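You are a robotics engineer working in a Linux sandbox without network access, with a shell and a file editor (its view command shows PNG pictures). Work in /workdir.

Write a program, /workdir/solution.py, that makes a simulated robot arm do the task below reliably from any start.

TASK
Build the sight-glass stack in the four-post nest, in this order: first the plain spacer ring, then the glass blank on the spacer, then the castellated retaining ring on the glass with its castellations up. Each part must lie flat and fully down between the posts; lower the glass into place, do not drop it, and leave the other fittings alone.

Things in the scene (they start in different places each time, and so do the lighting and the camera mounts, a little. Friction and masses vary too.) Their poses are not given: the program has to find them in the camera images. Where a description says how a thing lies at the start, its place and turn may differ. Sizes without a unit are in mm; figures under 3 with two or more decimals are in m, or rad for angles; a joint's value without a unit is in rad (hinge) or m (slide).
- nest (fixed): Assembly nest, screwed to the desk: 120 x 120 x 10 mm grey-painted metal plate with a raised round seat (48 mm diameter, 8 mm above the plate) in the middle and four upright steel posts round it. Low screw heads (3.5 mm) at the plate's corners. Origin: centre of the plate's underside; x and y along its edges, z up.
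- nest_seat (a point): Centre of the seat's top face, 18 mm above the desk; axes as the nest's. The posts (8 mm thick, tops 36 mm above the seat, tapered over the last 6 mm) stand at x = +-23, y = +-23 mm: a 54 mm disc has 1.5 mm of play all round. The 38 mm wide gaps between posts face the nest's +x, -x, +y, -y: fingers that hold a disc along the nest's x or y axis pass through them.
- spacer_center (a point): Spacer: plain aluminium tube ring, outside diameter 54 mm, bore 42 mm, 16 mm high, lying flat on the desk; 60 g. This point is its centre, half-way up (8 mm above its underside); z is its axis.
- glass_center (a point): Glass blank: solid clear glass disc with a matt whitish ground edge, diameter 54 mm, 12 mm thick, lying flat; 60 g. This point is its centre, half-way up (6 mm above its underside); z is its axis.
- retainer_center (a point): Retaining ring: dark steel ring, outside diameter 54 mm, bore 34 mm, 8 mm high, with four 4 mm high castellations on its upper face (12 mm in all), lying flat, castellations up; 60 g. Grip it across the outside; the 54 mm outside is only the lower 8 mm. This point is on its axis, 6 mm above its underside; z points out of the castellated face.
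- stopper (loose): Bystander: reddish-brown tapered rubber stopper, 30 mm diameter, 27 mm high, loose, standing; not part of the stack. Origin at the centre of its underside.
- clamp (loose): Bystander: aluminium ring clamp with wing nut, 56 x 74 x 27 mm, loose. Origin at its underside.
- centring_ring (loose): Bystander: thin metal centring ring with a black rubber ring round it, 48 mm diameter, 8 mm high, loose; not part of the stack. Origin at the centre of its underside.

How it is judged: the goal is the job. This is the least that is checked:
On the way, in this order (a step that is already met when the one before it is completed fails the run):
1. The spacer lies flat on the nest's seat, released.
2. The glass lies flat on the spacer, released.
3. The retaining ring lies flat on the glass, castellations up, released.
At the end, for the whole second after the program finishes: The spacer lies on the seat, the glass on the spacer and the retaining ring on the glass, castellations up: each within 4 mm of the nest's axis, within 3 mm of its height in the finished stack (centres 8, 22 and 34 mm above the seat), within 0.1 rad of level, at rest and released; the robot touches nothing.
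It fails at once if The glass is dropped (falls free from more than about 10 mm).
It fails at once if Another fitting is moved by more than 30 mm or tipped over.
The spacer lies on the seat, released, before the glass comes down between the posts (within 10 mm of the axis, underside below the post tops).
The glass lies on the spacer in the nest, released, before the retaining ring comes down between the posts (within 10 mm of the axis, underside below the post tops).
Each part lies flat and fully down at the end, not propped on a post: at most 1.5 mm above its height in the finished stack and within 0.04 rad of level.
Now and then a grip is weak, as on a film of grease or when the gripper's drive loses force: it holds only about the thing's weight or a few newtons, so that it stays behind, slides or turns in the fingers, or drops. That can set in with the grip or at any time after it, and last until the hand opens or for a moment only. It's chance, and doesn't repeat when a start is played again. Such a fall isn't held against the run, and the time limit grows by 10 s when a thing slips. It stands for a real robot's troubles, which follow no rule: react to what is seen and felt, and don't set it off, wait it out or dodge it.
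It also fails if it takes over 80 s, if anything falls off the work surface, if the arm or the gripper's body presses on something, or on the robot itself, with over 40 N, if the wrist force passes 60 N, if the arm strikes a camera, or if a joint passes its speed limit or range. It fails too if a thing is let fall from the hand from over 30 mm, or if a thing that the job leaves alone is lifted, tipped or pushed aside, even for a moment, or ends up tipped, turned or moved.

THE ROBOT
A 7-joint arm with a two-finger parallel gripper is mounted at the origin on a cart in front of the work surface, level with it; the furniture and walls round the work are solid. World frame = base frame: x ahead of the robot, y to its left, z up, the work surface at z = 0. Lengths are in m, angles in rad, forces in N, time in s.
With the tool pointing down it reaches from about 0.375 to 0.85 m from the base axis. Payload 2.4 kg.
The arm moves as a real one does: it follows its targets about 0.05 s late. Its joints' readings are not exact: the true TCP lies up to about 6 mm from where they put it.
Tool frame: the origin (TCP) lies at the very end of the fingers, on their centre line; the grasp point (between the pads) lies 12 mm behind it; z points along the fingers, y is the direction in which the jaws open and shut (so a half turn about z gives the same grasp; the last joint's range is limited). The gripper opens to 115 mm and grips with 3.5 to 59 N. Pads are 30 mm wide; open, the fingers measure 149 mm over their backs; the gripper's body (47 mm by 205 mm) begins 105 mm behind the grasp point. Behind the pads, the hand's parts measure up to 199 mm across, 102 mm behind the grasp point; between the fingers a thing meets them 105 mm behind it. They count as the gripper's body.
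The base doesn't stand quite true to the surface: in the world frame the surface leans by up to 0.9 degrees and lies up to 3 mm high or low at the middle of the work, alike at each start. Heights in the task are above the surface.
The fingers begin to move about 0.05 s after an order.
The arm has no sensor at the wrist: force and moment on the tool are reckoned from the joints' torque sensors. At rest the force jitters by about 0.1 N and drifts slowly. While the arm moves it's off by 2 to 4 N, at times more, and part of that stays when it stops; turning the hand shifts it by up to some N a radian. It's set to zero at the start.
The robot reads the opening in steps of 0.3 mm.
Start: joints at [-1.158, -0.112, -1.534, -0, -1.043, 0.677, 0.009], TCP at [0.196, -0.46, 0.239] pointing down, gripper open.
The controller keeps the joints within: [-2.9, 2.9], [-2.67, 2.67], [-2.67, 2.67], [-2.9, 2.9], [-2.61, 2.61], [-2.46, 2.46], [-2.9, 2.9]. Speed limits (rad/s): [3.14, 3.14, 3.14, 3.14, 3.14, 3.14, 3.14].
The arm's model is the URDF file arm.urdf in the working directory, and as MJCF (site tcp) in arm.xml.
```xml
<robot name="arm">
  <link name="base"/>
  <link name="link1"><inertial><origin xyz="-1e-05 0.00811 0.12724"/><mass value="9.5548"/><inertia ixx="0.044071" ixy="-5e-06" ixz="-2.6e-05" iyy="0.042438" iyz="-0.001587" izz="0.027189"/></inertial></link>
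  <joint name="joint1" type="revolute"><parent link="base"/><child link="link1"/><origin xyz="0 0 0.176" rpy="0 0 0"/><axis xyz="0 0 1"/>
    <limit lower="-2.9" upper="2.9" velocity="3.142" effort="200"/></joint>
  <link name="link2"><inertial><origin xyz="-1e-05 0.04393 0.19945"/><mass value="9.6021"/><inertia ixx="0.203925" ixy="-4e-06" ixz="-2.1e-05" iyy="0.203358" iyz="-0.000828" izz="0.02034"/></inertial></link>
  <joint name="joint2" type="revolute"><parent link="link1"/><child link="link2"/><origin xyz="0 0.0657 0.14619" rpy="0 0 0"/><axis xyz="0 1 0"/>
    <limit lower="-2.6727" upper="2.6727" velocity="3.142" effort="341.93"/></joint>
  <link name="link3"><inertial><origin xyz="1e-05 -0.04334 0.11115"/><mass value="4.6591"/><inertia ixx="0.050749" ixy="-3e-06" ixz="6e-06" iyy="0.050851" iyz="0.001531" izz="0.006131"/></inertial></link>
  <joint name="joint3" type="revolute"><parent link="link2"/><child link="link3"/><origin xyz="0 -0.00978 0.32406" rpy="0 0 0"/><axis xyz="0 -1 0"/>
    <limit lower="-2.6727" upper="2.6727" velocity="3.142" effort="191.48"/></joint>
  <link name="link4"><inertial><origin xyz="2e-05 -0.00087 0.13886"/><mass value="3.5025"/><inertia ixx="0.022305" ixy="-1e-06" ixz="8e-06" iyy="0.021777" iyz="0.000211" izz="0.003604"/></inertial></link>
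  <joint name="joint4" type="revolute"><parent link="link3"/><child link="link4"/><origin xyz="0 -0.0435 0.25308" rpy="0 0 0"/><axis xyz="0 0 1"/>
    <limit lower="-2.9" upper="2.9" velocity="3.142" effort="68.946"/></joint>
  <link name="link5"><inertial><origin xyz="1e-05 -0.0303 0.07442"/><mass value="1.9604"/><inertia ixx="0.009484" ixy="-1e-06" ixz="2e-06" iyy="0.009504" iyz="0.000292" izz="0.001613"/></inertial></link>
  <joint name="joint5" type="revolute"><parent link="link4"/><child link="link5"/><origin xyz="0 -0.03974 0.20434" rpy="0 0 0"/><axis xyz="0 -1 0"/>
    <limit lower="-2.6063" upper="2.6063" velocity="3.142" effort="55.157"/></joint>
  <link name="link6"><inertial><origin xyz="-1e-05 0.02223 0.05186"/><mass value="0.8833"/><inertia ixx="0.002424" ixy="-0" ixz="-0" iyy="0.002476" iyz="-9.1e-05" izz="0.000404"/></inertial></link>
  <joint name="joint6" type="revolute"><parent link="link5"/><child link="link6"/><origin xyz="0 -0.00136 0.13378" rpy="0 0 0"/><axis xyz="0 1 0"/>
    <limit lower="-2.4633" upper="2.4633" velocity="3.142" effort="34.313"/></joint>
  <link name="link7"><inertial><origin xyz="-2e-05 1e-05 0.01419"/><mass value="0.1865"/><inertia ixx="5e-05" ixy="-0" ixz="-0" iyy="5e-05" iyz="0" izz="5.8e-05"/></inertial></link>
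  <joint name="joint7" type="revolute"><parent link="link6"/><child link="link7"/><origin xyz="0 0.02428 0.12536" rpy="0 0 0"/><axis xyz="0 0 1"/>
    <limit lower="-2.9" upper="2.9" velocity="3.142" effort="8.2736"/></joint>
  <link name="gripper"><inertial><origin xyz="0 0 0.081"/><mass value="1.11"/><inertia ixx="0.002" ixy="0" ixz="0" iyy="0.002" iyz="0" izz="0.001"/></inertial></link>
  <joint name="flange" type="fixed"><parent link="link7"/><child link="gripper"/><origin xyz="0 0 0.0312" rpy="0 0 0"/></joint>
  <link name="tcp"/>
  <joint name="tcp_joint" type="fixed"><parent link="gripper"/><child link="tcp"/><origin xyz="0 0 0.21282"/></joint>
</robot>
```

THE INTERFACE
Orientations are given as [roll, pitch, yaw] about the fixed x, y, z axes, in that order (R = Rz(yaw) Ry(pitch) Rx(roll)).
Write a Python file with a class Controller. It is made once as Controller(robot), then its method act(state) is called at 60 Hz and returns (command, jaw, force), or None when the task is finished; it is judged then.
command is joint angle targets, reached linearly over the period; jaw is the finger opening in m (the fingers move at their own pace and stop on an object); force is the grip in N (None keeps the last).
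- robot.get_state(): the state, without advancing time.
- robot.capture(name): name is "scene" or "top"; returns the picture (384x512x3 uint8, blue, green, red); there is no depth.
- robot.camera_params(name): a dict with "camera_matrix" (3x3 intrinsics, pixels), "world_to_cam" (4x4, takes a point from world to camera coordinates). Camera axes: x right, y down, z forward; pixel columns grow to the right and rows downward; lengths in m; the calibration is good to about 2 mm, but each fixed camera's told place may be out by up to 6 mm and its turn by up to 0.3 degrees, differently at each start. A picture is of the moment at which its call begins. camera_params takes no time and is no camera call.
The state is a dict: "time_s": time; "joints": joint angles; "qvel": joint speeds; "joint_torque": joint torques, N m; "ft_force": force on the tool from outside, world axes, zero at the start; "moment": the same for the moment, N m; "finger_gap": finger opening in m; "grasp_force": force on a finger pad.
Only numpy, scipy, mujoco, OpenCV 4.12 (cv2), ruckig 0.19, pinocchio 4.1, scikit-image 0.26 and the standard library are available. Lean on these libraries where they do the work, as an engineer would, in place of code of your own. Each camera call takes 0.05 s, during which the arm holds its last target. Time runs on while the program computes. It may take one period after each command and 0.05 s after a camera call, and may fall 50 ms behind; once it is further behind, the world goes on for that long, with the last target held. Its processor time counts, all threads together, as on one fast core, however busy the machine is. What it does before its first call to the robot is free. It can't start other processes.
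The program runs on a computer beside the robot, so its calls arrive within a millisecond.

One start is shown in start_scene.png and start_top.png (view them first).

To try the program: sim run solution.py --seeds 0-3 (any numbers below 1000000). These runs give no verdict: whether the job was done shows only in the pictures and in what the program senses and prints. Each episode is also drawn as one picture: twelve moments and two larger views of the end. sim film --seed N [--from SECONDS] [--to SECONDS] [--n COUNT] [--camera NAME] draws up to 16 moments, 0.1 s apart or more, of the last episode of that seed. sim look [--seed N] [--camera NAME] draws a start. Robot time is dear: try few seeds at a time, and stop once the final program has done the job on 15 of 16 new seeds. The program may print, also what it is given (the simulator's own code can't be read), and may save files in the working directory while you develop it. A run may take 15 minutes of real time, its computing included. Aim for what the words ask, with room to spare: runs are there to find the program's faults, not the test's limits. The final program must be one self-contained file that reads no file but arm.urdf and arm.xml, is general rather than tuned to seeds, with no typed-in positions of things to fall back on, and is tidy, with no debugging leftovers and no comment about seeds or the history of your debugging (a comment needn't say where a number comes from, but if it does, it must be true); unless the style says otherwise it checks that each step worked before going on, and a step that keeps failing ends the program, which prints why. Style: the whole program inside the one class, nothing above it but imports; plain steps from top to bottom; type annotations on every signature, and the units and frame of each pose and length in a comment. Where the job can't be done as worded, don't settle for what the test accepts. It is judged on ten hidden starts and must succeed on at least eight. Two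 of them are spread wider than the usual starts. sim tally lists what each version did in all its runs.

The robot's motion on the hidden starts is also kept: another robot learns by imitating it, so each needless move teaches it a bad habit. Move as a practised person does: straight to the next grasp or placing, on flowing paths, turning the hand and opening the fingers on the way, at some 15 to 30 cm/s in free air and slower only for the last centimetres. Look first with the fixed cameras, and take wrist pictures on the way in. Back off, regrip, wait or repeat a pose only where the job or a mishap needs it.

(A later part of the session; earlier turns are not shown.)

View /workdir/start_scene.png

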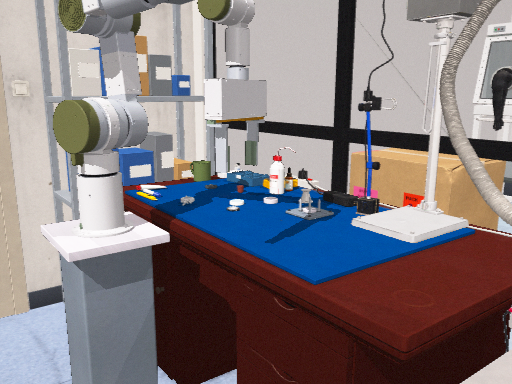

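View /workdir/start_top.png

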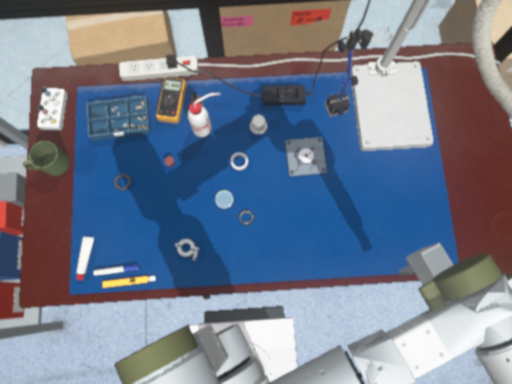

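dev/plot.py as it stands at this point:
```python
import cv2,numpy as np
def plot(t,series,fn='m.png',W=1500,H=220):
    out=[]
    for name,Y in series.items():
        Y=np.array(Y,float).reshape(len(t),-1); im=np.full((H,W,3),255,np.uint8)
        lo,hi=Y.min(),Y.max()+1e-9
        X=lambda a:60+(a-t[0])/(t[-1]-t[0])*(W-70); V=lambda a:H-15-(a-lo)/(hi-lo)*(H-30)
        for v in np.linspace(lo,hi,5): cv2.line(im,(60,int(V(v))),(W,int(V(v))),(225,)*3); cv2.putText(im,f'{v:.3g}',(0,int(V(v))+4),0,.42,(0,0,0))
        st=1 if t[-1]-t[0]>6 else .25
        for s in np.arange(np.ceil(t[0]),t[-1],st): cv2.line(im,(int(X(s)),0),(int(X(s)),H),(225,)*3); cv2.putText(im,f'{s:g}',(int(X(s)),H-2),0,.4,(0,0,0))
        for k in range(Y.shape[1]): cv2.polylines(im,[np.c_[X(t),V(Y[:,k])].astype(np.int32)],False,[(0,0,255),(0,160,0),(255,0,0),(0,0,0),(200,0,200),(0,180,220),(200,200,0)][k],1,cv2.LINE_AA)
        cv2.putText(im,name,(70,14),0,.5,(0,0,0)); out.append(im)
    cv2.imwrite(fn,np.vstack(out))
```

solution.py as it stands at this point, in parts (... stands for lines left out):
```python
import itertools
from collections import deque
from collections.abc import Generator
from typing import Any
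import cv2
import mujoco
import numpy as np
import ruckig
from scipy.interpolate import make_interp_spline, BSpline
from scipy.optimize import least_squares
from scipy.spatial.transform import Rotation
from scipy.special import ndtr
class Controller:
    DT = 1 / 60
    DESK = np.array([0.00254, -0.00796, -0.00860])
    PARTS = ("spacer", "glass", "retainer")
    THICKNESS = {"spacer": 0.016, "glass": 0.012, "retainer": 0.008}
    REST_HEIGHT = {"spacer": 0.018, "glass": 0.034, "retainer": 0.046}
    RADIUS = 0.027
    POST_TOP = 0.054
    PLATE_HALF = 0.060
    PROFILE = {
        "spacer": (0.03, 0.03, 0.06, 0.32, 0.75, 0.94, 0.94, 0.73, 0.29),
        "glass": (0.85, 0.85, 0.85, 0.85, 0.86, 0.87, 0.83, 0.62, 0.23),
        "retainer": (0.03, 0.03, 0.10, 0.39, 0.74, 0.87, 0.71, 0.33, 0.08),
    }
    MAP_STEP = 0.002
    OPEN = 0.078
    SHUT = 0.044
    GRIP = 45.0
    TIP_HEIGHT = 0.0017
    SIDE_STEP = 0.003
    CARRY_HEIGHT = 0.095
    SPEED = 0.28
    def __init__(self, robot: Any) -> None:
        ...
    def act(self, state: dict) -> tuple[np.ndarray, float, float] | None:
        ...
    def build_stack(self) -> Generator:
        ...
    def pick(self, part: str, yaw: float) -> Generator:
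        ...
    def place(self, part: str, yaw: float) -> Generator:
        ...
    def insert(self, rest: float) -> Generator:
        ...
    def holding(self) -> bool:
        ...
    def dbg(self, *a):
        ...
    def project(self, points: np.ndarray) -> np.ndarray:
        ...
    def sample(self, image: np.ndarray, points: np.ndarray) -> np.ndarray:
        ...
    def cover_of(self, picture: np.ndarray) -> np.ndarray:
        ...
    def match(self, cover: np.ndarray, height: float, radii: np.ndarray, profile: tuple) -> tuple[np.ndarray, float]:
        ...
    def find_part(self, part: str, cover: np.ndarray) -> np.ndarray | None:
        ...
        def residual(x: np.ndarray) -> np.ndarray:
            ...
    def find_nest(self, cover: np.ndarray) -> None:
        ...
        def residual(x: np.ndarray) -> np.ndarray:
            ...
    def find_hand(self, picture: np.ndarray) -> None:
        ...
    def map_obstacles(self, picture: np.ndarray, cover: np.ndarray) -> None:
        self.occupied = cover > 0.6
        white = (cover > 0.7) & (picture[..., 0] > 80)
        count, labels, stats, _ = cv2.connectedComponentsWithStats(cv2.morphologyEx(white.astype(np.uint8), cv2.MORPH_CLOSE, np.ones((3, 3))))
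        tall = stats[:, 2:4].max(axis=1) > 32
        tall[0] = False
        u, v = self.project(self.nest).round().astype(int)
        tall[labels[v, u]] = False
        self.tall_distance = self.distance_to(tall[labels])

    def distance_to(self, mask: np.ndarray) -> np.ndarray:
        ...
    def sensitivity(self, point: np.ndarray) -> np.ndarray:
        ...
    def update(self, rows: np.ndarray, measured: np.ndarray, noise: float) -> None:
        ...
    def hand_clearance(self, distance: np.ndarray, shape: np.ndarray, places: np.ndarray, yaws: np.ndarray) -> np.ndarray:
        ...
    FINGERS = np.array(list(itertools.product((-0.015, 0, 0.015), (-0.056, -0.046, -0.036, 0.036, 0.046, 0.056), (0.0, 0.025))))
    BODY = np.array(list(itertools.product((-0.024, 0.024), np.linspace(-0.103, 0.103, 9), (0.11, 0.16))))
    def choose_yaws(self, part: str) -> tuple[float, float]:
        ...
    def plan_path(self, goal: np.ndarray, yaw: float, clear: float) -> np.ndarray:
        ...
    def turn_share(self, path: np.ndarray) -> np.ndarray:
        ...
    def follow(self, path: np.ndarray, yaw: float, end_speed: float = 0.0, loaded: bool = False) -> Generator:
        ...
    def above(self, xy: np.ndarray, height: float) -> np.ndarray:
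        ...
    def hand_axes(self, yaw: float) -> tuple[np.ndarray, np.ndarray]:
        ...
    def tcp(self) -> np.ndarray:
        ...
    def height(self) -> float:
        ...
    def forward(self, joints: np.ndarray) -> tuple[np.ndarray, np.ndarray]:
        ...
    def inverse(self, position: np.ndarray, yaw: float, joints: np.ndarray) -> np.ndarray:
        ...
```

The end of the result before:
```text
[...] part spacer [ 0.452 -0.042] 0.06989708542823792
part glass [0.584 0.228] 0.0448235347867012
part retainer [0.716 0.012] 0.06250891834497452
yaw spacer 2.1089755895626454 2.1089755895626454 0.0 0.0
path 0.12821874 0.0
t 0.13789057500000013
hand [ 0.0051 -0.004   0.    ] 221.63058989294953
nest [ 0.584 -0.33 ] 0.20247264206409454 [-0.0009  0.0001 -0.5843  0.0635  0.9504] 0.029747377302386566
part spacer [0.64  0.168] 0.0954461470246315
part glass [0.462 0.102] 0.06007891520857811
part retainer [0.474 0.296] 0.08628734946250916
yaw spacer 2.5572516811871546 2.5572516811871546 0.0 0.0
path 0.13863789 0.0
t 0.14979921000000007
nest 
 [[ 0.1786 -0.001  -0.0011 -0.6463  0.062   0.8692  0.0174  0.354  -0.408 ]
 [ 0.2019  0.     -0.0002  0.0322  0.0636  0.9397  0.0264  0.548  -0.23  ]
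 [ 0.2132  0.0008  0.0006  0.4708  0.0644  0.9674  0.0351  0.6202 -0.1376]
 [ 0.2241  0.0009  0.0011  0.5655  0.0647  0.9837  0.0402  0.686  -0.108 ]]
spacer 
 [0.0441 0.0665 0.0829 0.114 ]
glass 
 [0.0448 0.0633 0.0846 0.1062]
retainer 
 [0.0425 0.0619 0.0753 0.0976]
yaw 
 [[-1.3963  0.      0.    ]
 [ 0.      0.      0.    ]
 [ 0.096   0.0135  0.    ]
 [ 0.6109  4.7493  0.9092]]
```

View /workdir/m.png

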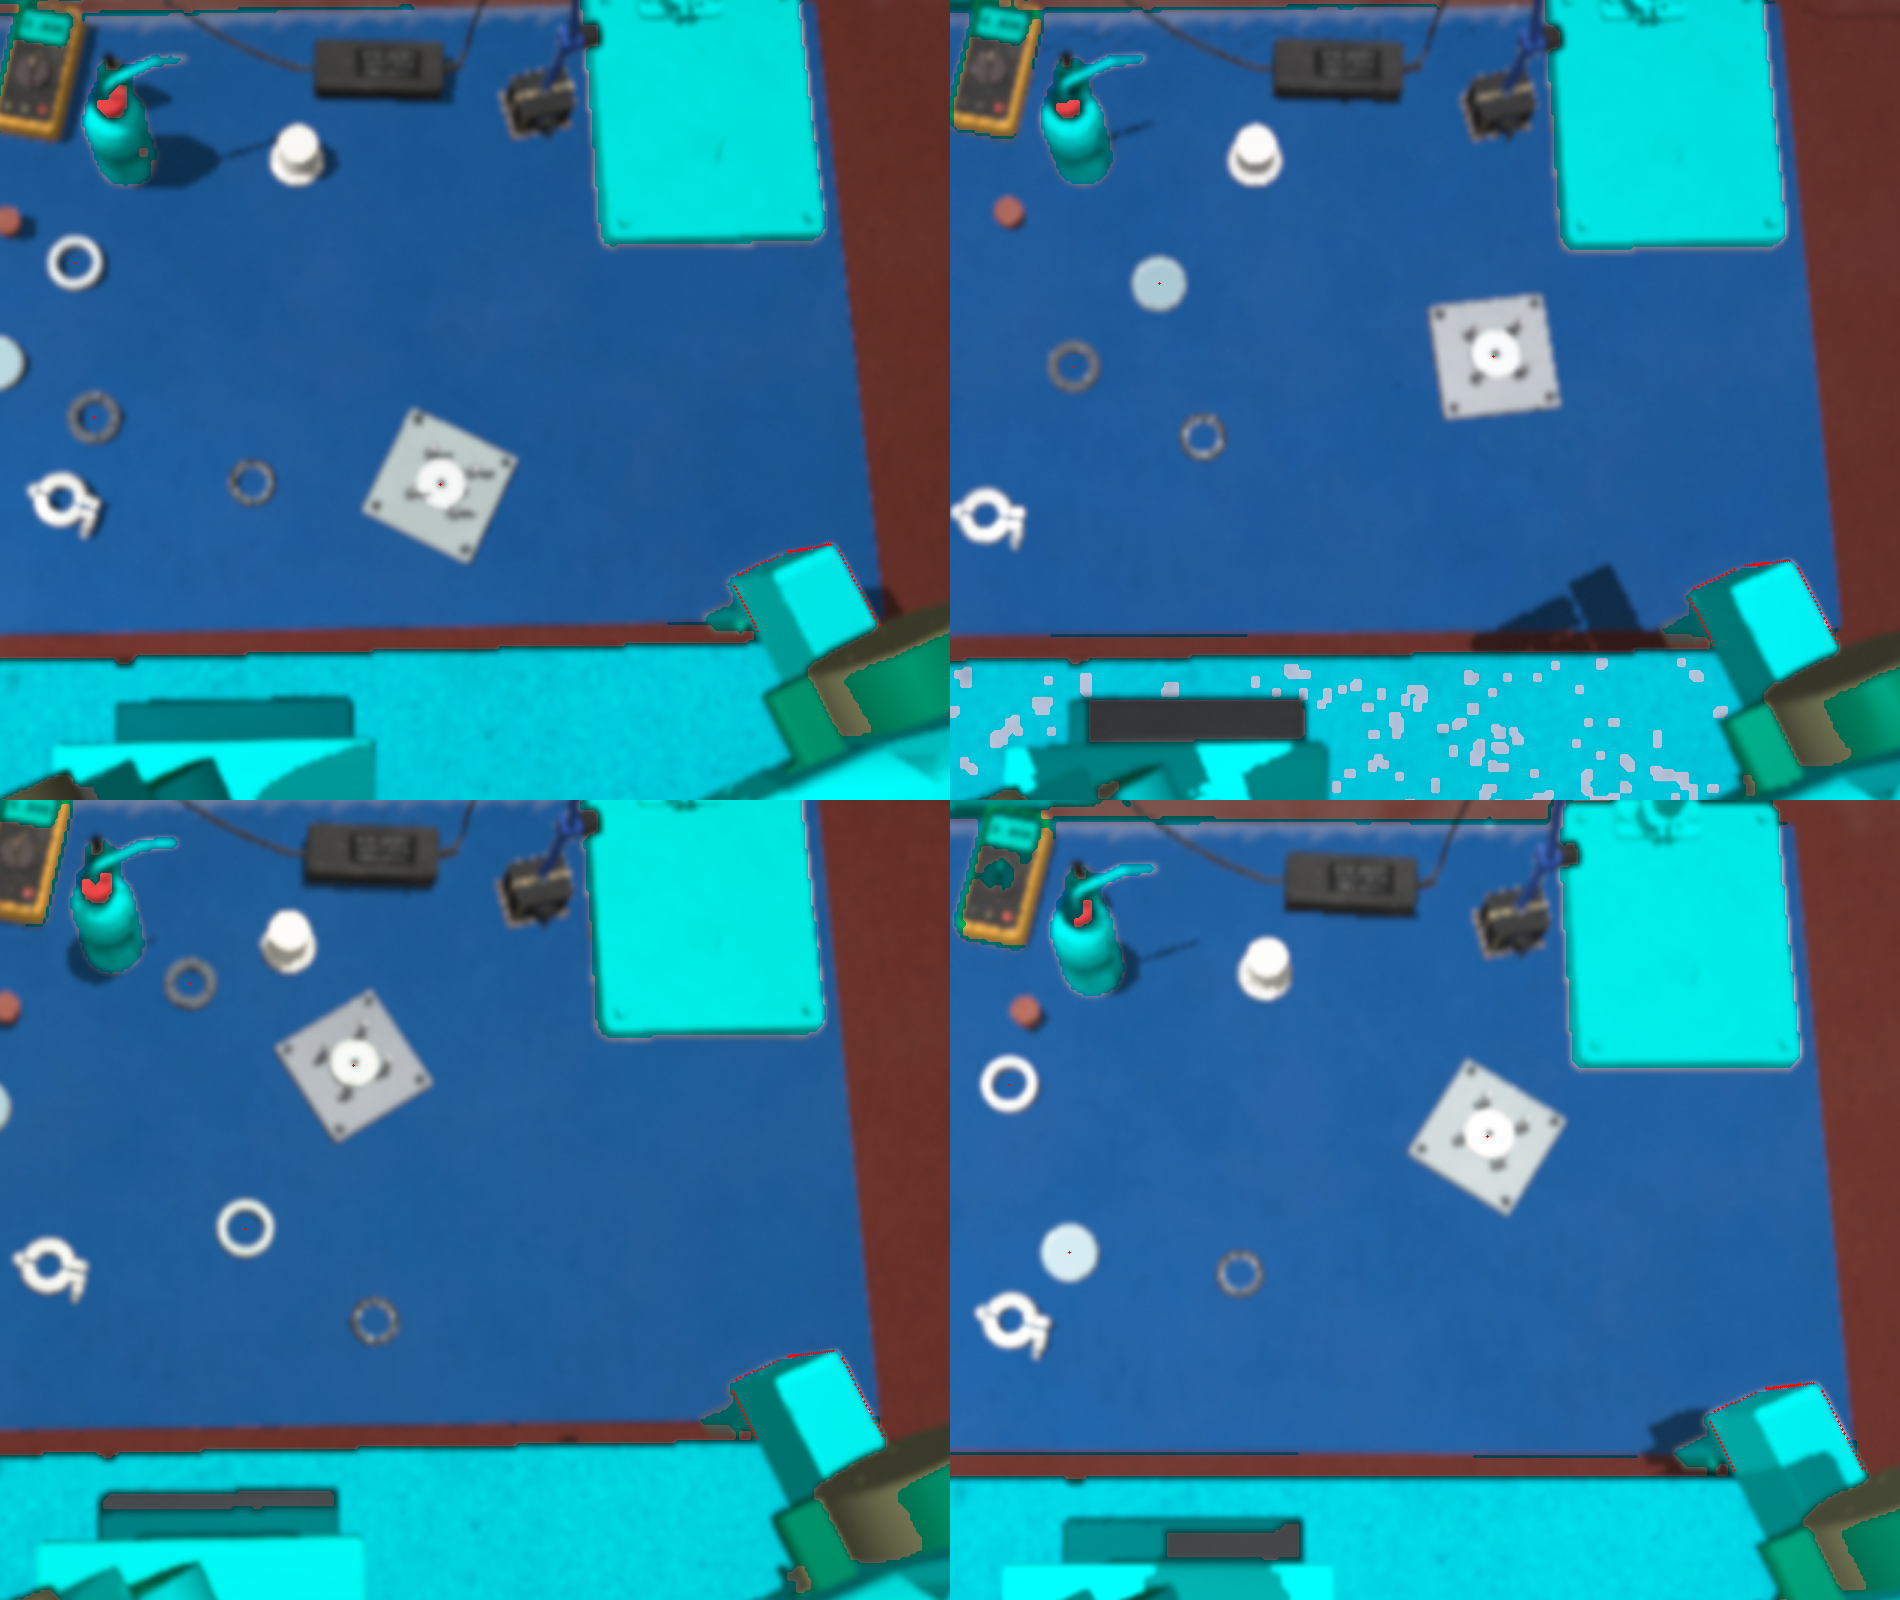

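```bash
cd /workdir; python - <<'E'
s=open('solution.py').read()
s=s.replace("""        count, labels""","""        white[int(self.project(self.above(np.array([0.5, 0.0]), 0.0))[1]):] = False
        count, labels""")
open('solution.py','w').write(s)
E
cat > dev/tail.py <<'E'

import pickle, time as _t
_C = Controller
class _R:
    def __init__(s, r): s.r=r; s.pics=[]
    def get_state(s): return s.r.get_state()
    def camera_params(s,n): return s.r.camera_params(n)
    def capture(s,n):
        a=s.r.capture(n); s.pics.append((n,a)); return a
class Controller(_C):
    def __init__(self, robot):
        self.log=[]; self.ev=[]; super().__init__(_R(robot)); np.set_printoptions(precision=4,suppress=True,linewidth=200)
    def dbg(self,*a):
        self.ev.append((self.state['time_s'],)+a); t=f"{self.state['time_s']:.2f}"
        if a[0]=='push': print(t,'push',a[1]['part'],a[1]['options']*1e3,round(a[1]['pred']*1e3,2))
        elif a[0]=='seat': print(t,'seat',a[1]['part'],(a[1]['tcp'][:2]-a[1]['aim'])*1e3,round(a[1]['dz']*1e3,2))
        elif a[0]=='hand': print(t,*a[:3])
        elif a[0] not in('part','nest'): print(t,*a)
    def act(self,s):
        o=super().act(s)
        self.log.append(dict(s,pc=self.position.copy(),pm=self.tcp(),h=self.height(),yaw=self.yaw,qc=self.joints.copy(),jaw=self.jaw))
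        if o is None:
            fn=f'/workdir/data/r_{_t.time():.3f}.pkl'; print(fn)
            pickle.dump(dict(log=self.log,ev=self.ev,pics=self.robot.pics,top_p=self.robot.camera_params('top'),scene_p=self.robot.camera_params('scene'),state=self.log[0],top=self.robot.pics[0][1],end=self.robot.capture('scene')),open(fn,'wb'))
        return o
E
cat > dev/go.sh <<'E'
cd /workdir; cat solution.py dev/tail.py > dev/logged.py; sim run dev/logged.py --seeds $1 | tee -a dev/runs.txt
E
cat > dev/pl.py <<'E'
import sys; sys.path.insert(0,'dev')
from plot import *
import pickle
d=pickle.load(open(sys.argv[1],'rb')); L=d['log']
g=lambda k:np.array([l[k] for l in L]); t=g('time_s'); a,b=(float(sys.argv[2]),float(sys.argv[3])) if len(sys.argv)>2 else (0,99)
k=(t>a)&(t<b); F=g('ft_force'); R2=g('moment')-np.cross([0,0,-.2128],F)
pc=np.array([np.interp(t-.06,t,c) for c in g('pc').T]).T
plot(t[k],dict(h=g('h')[k].clip(0,.11)*1e3,v=np.linalg.norm(np.gradient(g('pm'),t,axis=0),axis=1)[k],e=((g('pm')-pc)[k]*1e3).clip(-5,5),F=F[k],M=R2[k],gap_gf=np.c_[g('finger_gap')[k]*1e3,g('grasp_force')[k]]))
E
bash dev/go.sh 0-2
```

```text
seed 0: ran (26.68 s, 0.1 s of it while the program computed)
  peaks (forces smoothed over 0.04 s; joint_speed as a share of its limit): {'wrist_N': 5.25, 'joint_speed': 0.21}
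  printed:
    0.00 hand [ 0.0051 -0.004   0.    ] 221.63058989294953
    0.00 yaw spacer 2.5572516811871546 2.5572516811871546 0.0 0.0
    0.00 path 0.0 0.0
    4.65 close [[78.09, 78.09, 78.09, 77.54, 76.72, 75.35, 73.71, 72.06, 70.42, 68.5, 66.58, 64.66, 62.47, 60.55, 58.64, 56.44, 54.53, 52.88, 52.61, 52.61], [0.0, 0.0, 0.0, 0.0, 0.0, 0.03, 0.21, 0.08, 0.04, 0.04, 0.05, 0.05, 0.06, 0.06, 0.06, 0.06, 0.07, 45.99, 45.03, 45.0]]
    4.65 push spacer [-8.1148 13.9202] -0.3
    4.65 path 0.017287584 0.1
    8.85 seat spacer [0.0471 0.2237] -0.03
    The spacer is in the nest.
    9.00 yaw glass 2.5572516811871546 2.5572516811871546 0.0 0.0
    9.00 path 0.008463934 0.0
    12.50 close [[78.09, 78.09, 78.09, 77.54, 76.72, 75.35, 73.71, 72.06, 70.42, 68.5, 66.58, 64.66, 62.47, 60.55, 58.64, 56.44, 54.53, 53.16, 52.88, 52.88], [0.0, 0.0, 0.0, 0.0, 0.0, 0.0, 0.0, 0.0, 0.0, 0.0, 0.0, 0.0, 0.39, 0.0, 0.0, 0.03, 0.03, 45.31, 45.02, 45.0]]
    12.50 push glass [-7.6604  1.9076] -6.13
    12.50 path 0.012097155 0.0
    16.05 seat glass [ 0.9734 -0.2173] -0.25
    The glass is in the nest.
    16.20 yaw retainer 2.5572516811871546 2.5572516811871546 0.0 0.0
    16.20 path 0.010257952 0.0
    20.32 close [[78.09, 78.09, 78.09, 77.54, 76.72, 75.35, 73.71, 72.06, 70.42, 68.5, 66.58, 64.66, 62.47, 60.55, 58.64, 56.44, 54.53, 52.61, 52.06, 52.06, 52.06], [0.0, 0.0, 0.0, 0.0, 0.0, 0.0, 0.0, 0.0, 0.0, 0.0, 0.0, 0.0, 0.33, 0.0, 0.13, 0.12, 0.06, 29.27, 45.08, 45.02, 45.0]]
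    20.32 push retainer [-9.7177 -0.1497] -8.28
    20.32 path 0.012251564 0.0
    24.27 seat retainer [ 0.293  -0.0183] -0.27
    The retainer is in the nest.
    /workdir/data/r_1799216428.261.pkl
seed 1: ran (21.27 s, 0.07 s of it while the program computed)
  peaks (forces smoothed over 0.04 s; joint_speed as a share of its limit): {'wrist_N': 5.73, 'joint_speed': 0.3}
  printed:
    0.00 hand [-0.0012  0.0032  0.    ] 234.21246632923865
    0.00 yaw spacer 2.1089755895626454 2.1089755895626454 0.0 0.0
    0.00 path 0.0 0.0
    3.66 close [[78.09, 78.09, 78.09, 77.54, 76.72, 75.35, 73.71, 72.06, 70.42, 68.5, 66.58, 64.66, 62.47, 60.55, 58.64, 56.44, 54.53, 52.88, 52.61, 52.61], [0.0, 0.0, 0.0, 0.0, 0.0, 0.0, 0.0, 0.0, 0.0, 0.0, 0.06, 0.14, 0.12, 0.11, 0.1, 0.1, 0.09, 45.31, 45.02, 45.0]]
    3.66 push spacer [-3.892  9.649] -0.34
    3.66 path 0.0 0.0
    6.66 seat spacer [-0.9298 -0.3598] -0.2
    The spacer is in the nest.
    6.81 yaw glass 2.1089755895626454 2.1089755895626454 0.0 0.0
    6.81 path 0.008202308 0.1
    10.21 close [[78.09, 78.09, 78.09, 77.54, 76.72, 75.35, 73.71, 72.06, 70.42, 68.5, 66.58, 64.66, 62.47, 60.55, 58.64, 56.44, 54.53, 53.16, 52.88, 52.88], [0.0, 0.0, 0.0, 0.0, 0.0, 0.0, 0.0, 0.0, 0.0, 0.0, 0.0, 0.3, 0.0, 0.17, 0.08, 0.04, 0.04, 45.32, 45.02, 45.0]]
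    10.21 push glass [-7.339  4.284] -4.76
    10.21 path 0.008139483 0.1
    13.64 seat glass [-0.8159  0.1441] -0.26
    The glass is in the nest.
    13.79 yaw retainer 1.8471762017634958 2.1089755895626454 2.1983067989349365 0.0
    13.79 path 0.025798718 0.0
    16.38 close [[78.09, 78.09, 78.09, 77.54, 76.72, 75.35, 73.71, 72.06, 70.42, 68.5, 66.58, 64.66, 62.47, 60.55, 58.64, 56.44, 54.53, 52.61, 52.06, 51.79, 51.79], [0.0, 0.0, 0.0, 0.0, 0.0, 0.0, 0.0, 0.0, 0.0, 0.0, 0.0, 0.0, 0.0, 0.0, 0.31, 0.0, 0.09, 30.97, 45.11, 45.02, 45.01]]
    16.38 push retainer [-4.2293  1.3657] -4.68
    16.38 path 0.025861079 0.0
    18.86 seat retainer [ 0.611  -0.3655] -0.19
    The retainer is in the nest.
    /workdir/data/r_1799216421.002.pkl
seed 2: ran (5.28 s, 0.08 s of it while the program computed)
  peaks (forces smoothed over 0.04 s; joint_speed as a share of its limit): {'wrist_N': 4.94, 'joint_speed': 0.22}
  printed:
    0.00 hand [ 0.0065 -0.0045  0.    ] 212.2257460118437
    0.00 yaw spacer 2.039586930923387 2.6504521691214022 0.0 0.0
    0.00 path 0.029970681 0.06
    Stopped: pick
    /workdir/data/r_1799216404.013.pkl
seed 0 drawn, picture: /workdir/pics/film_14_0.png
seed 1 drawn, picture: /workdir/pics/film_14_1.png
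seed 2 drawn, picture: /workdir/pics/film_14_2.png
3 run
```

```bash
cd /workdir; python dev/pl.py data/r_1799216421.002.pkl 0 14
```

View /workdir/m.png

View /workdir/pics/film_14_1.png

View /workdir/pics/film_14_2.png

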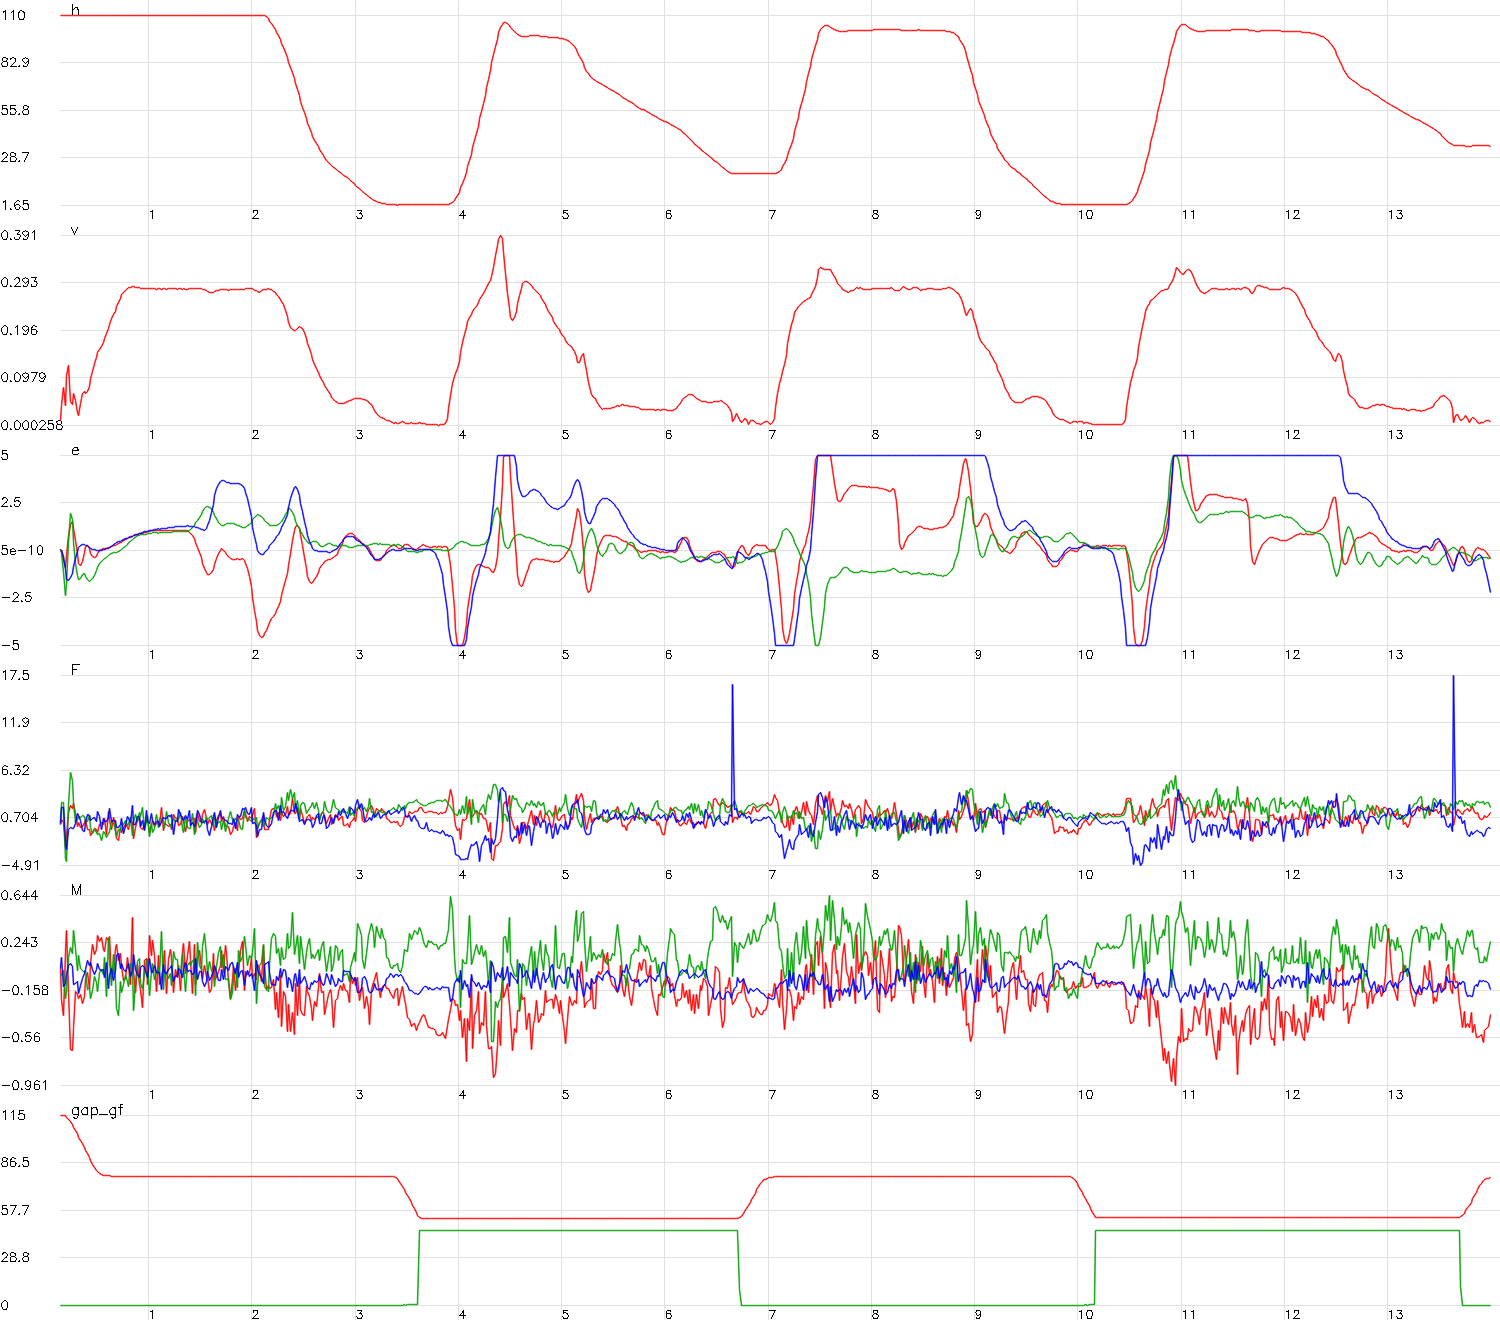

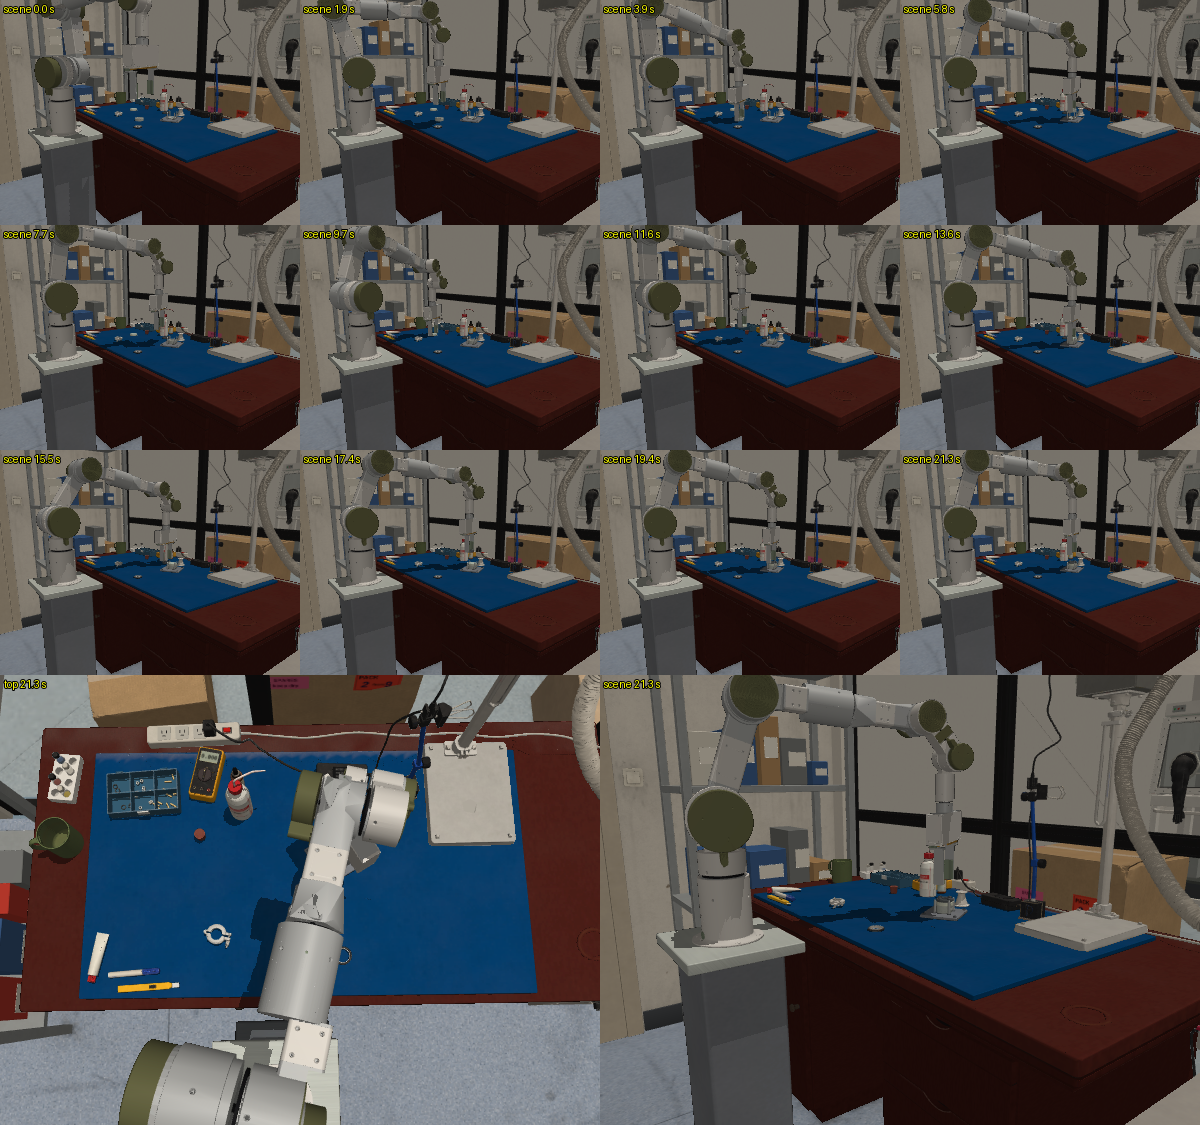

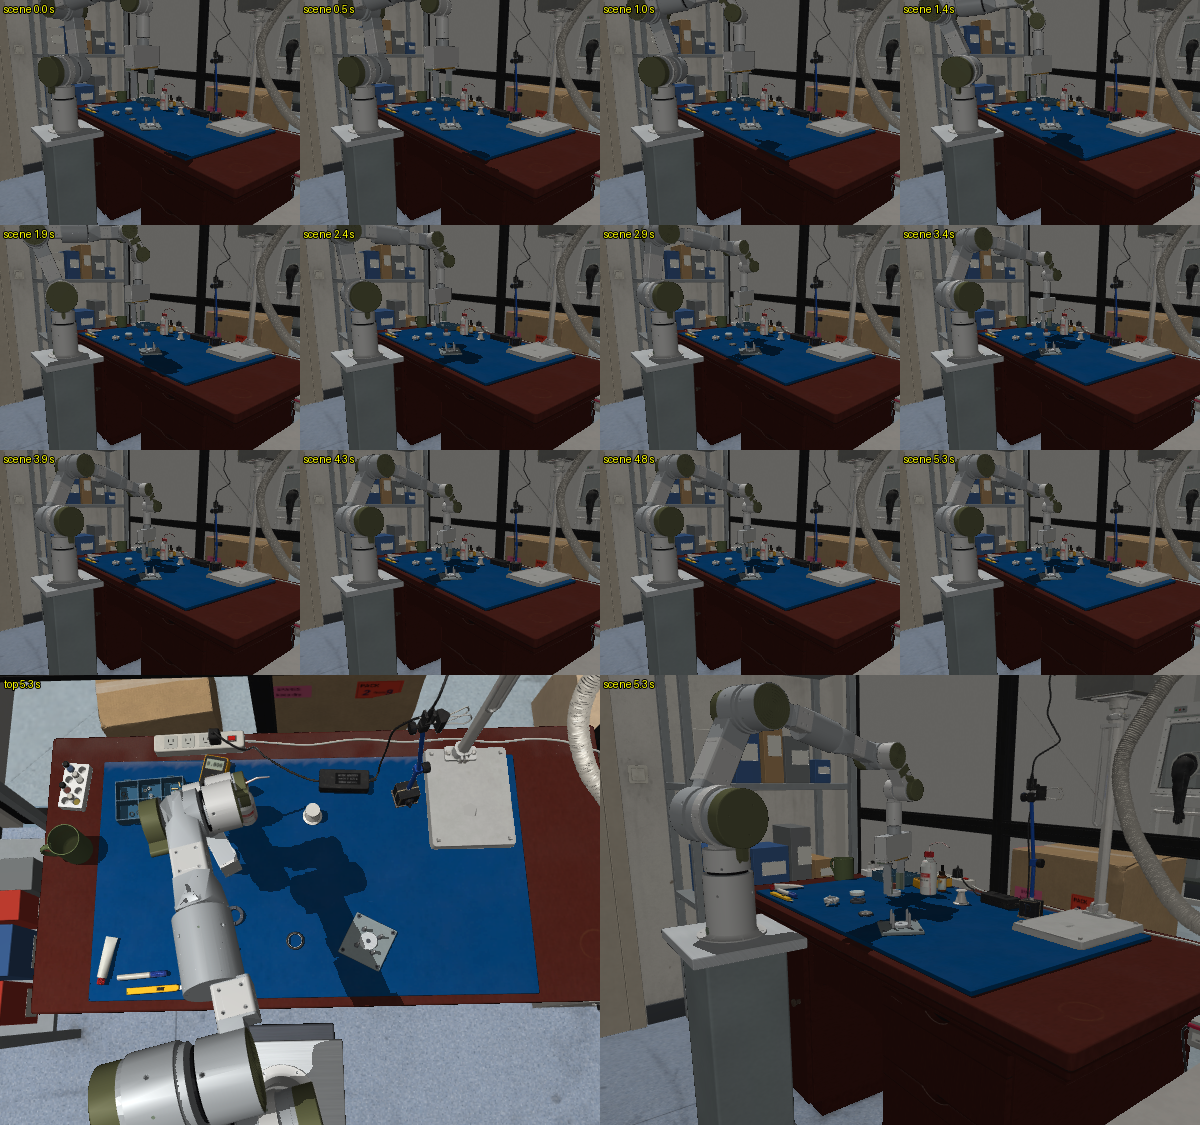

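```bash
cd /workdir; cat > dev/mom.py <<'E'
import sys,pickle,numpy as np
np.set_printoptions(precision=3,suppress=True,linewidth=170)
for f in sys.argv[1:]:
  d=pickle.load(open(f,'rb')); L=d['log']; g=lambda k:np.array([l[k] for l in L]); t=g('time_s'); W=np.c_[g('ft_force'),g('moment')]
  for e in d['ev']:
    if e[1]=='seat':
      k=(t<e[0]-.1)&(t>e[0]-1.0)&(g('h')<.075)
      w=W[k]-W[k].mean(0); c=np.linalg.lstsq(w[:,:3],w[:,3:],rcond=None)[0]
      print(f[-12:],k.sum(),w.std(0),'res',(w[:,3:]-w[:,:3]@c).std(0),'tcp',(w[:,3:]-np.cross([0,0,-.2128],w[:,:3])).std(0),c.T.ravel())
E
python dev/mom.py data/r_*
```

```text
6421.002.pkl 53 [0.899 0.634 0.498 0.047 0.029 0.069] res [0.019 0.012 0.014] tcp [0.125 0.167 0.069] [ 0.003  0.033  0.078 -0.028 -0.     0.016 -0.077 -0.016  0.003]
6421.002.pkl 53 [0.778 0.829 0.645 0.107 0.032 0.062] res [0.041 0.014 0.015] tcp [0.131 0.139 0.062] [ 0.014  0.054  0.108 -0.034 -0.011  0.01  -0.074 -0.011  0.004]
6421.002.pkl 44 [0.747 0.76  0.653 0.078 0.028 0.057] res [0.035 0.017 0.018] tcp [0.143 0.138 0.057] [ 0.016  0.057  0.091 -0.029 -0.003  0.01  -0.072 -0.009  0.014]
6428.261.pkl 53 [0.825 0.626 0.617 0.099 0.171 0.028] res [0.022 0.036 0.017] tcp [0.044 0.04  0.028] [ 0.005  0.151 -0.012 -0.199  0.016  0.019  0.021 -0.026 -0.003]
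6428.261.pkl 54 [1.335 0.856 0.686 0.152 0.244 0.041] res [0.029 0.036 0.013] tcp [0.047 0.063 0.041] [ 0.006  0.173 -0.019 -0.173 -0.031  0.032  0.032 -0.044 -0.005]
6428.261.pkl 42 [0.74  0.884 0.792 0.136 0.139 0.034] res [0.041 0.027 0.012] tcp [0.076 0.045 0.034] [ 0.01   0.147 -0.027 -0.175  0.01   0.03   0.034 -0.028  0.003]
```

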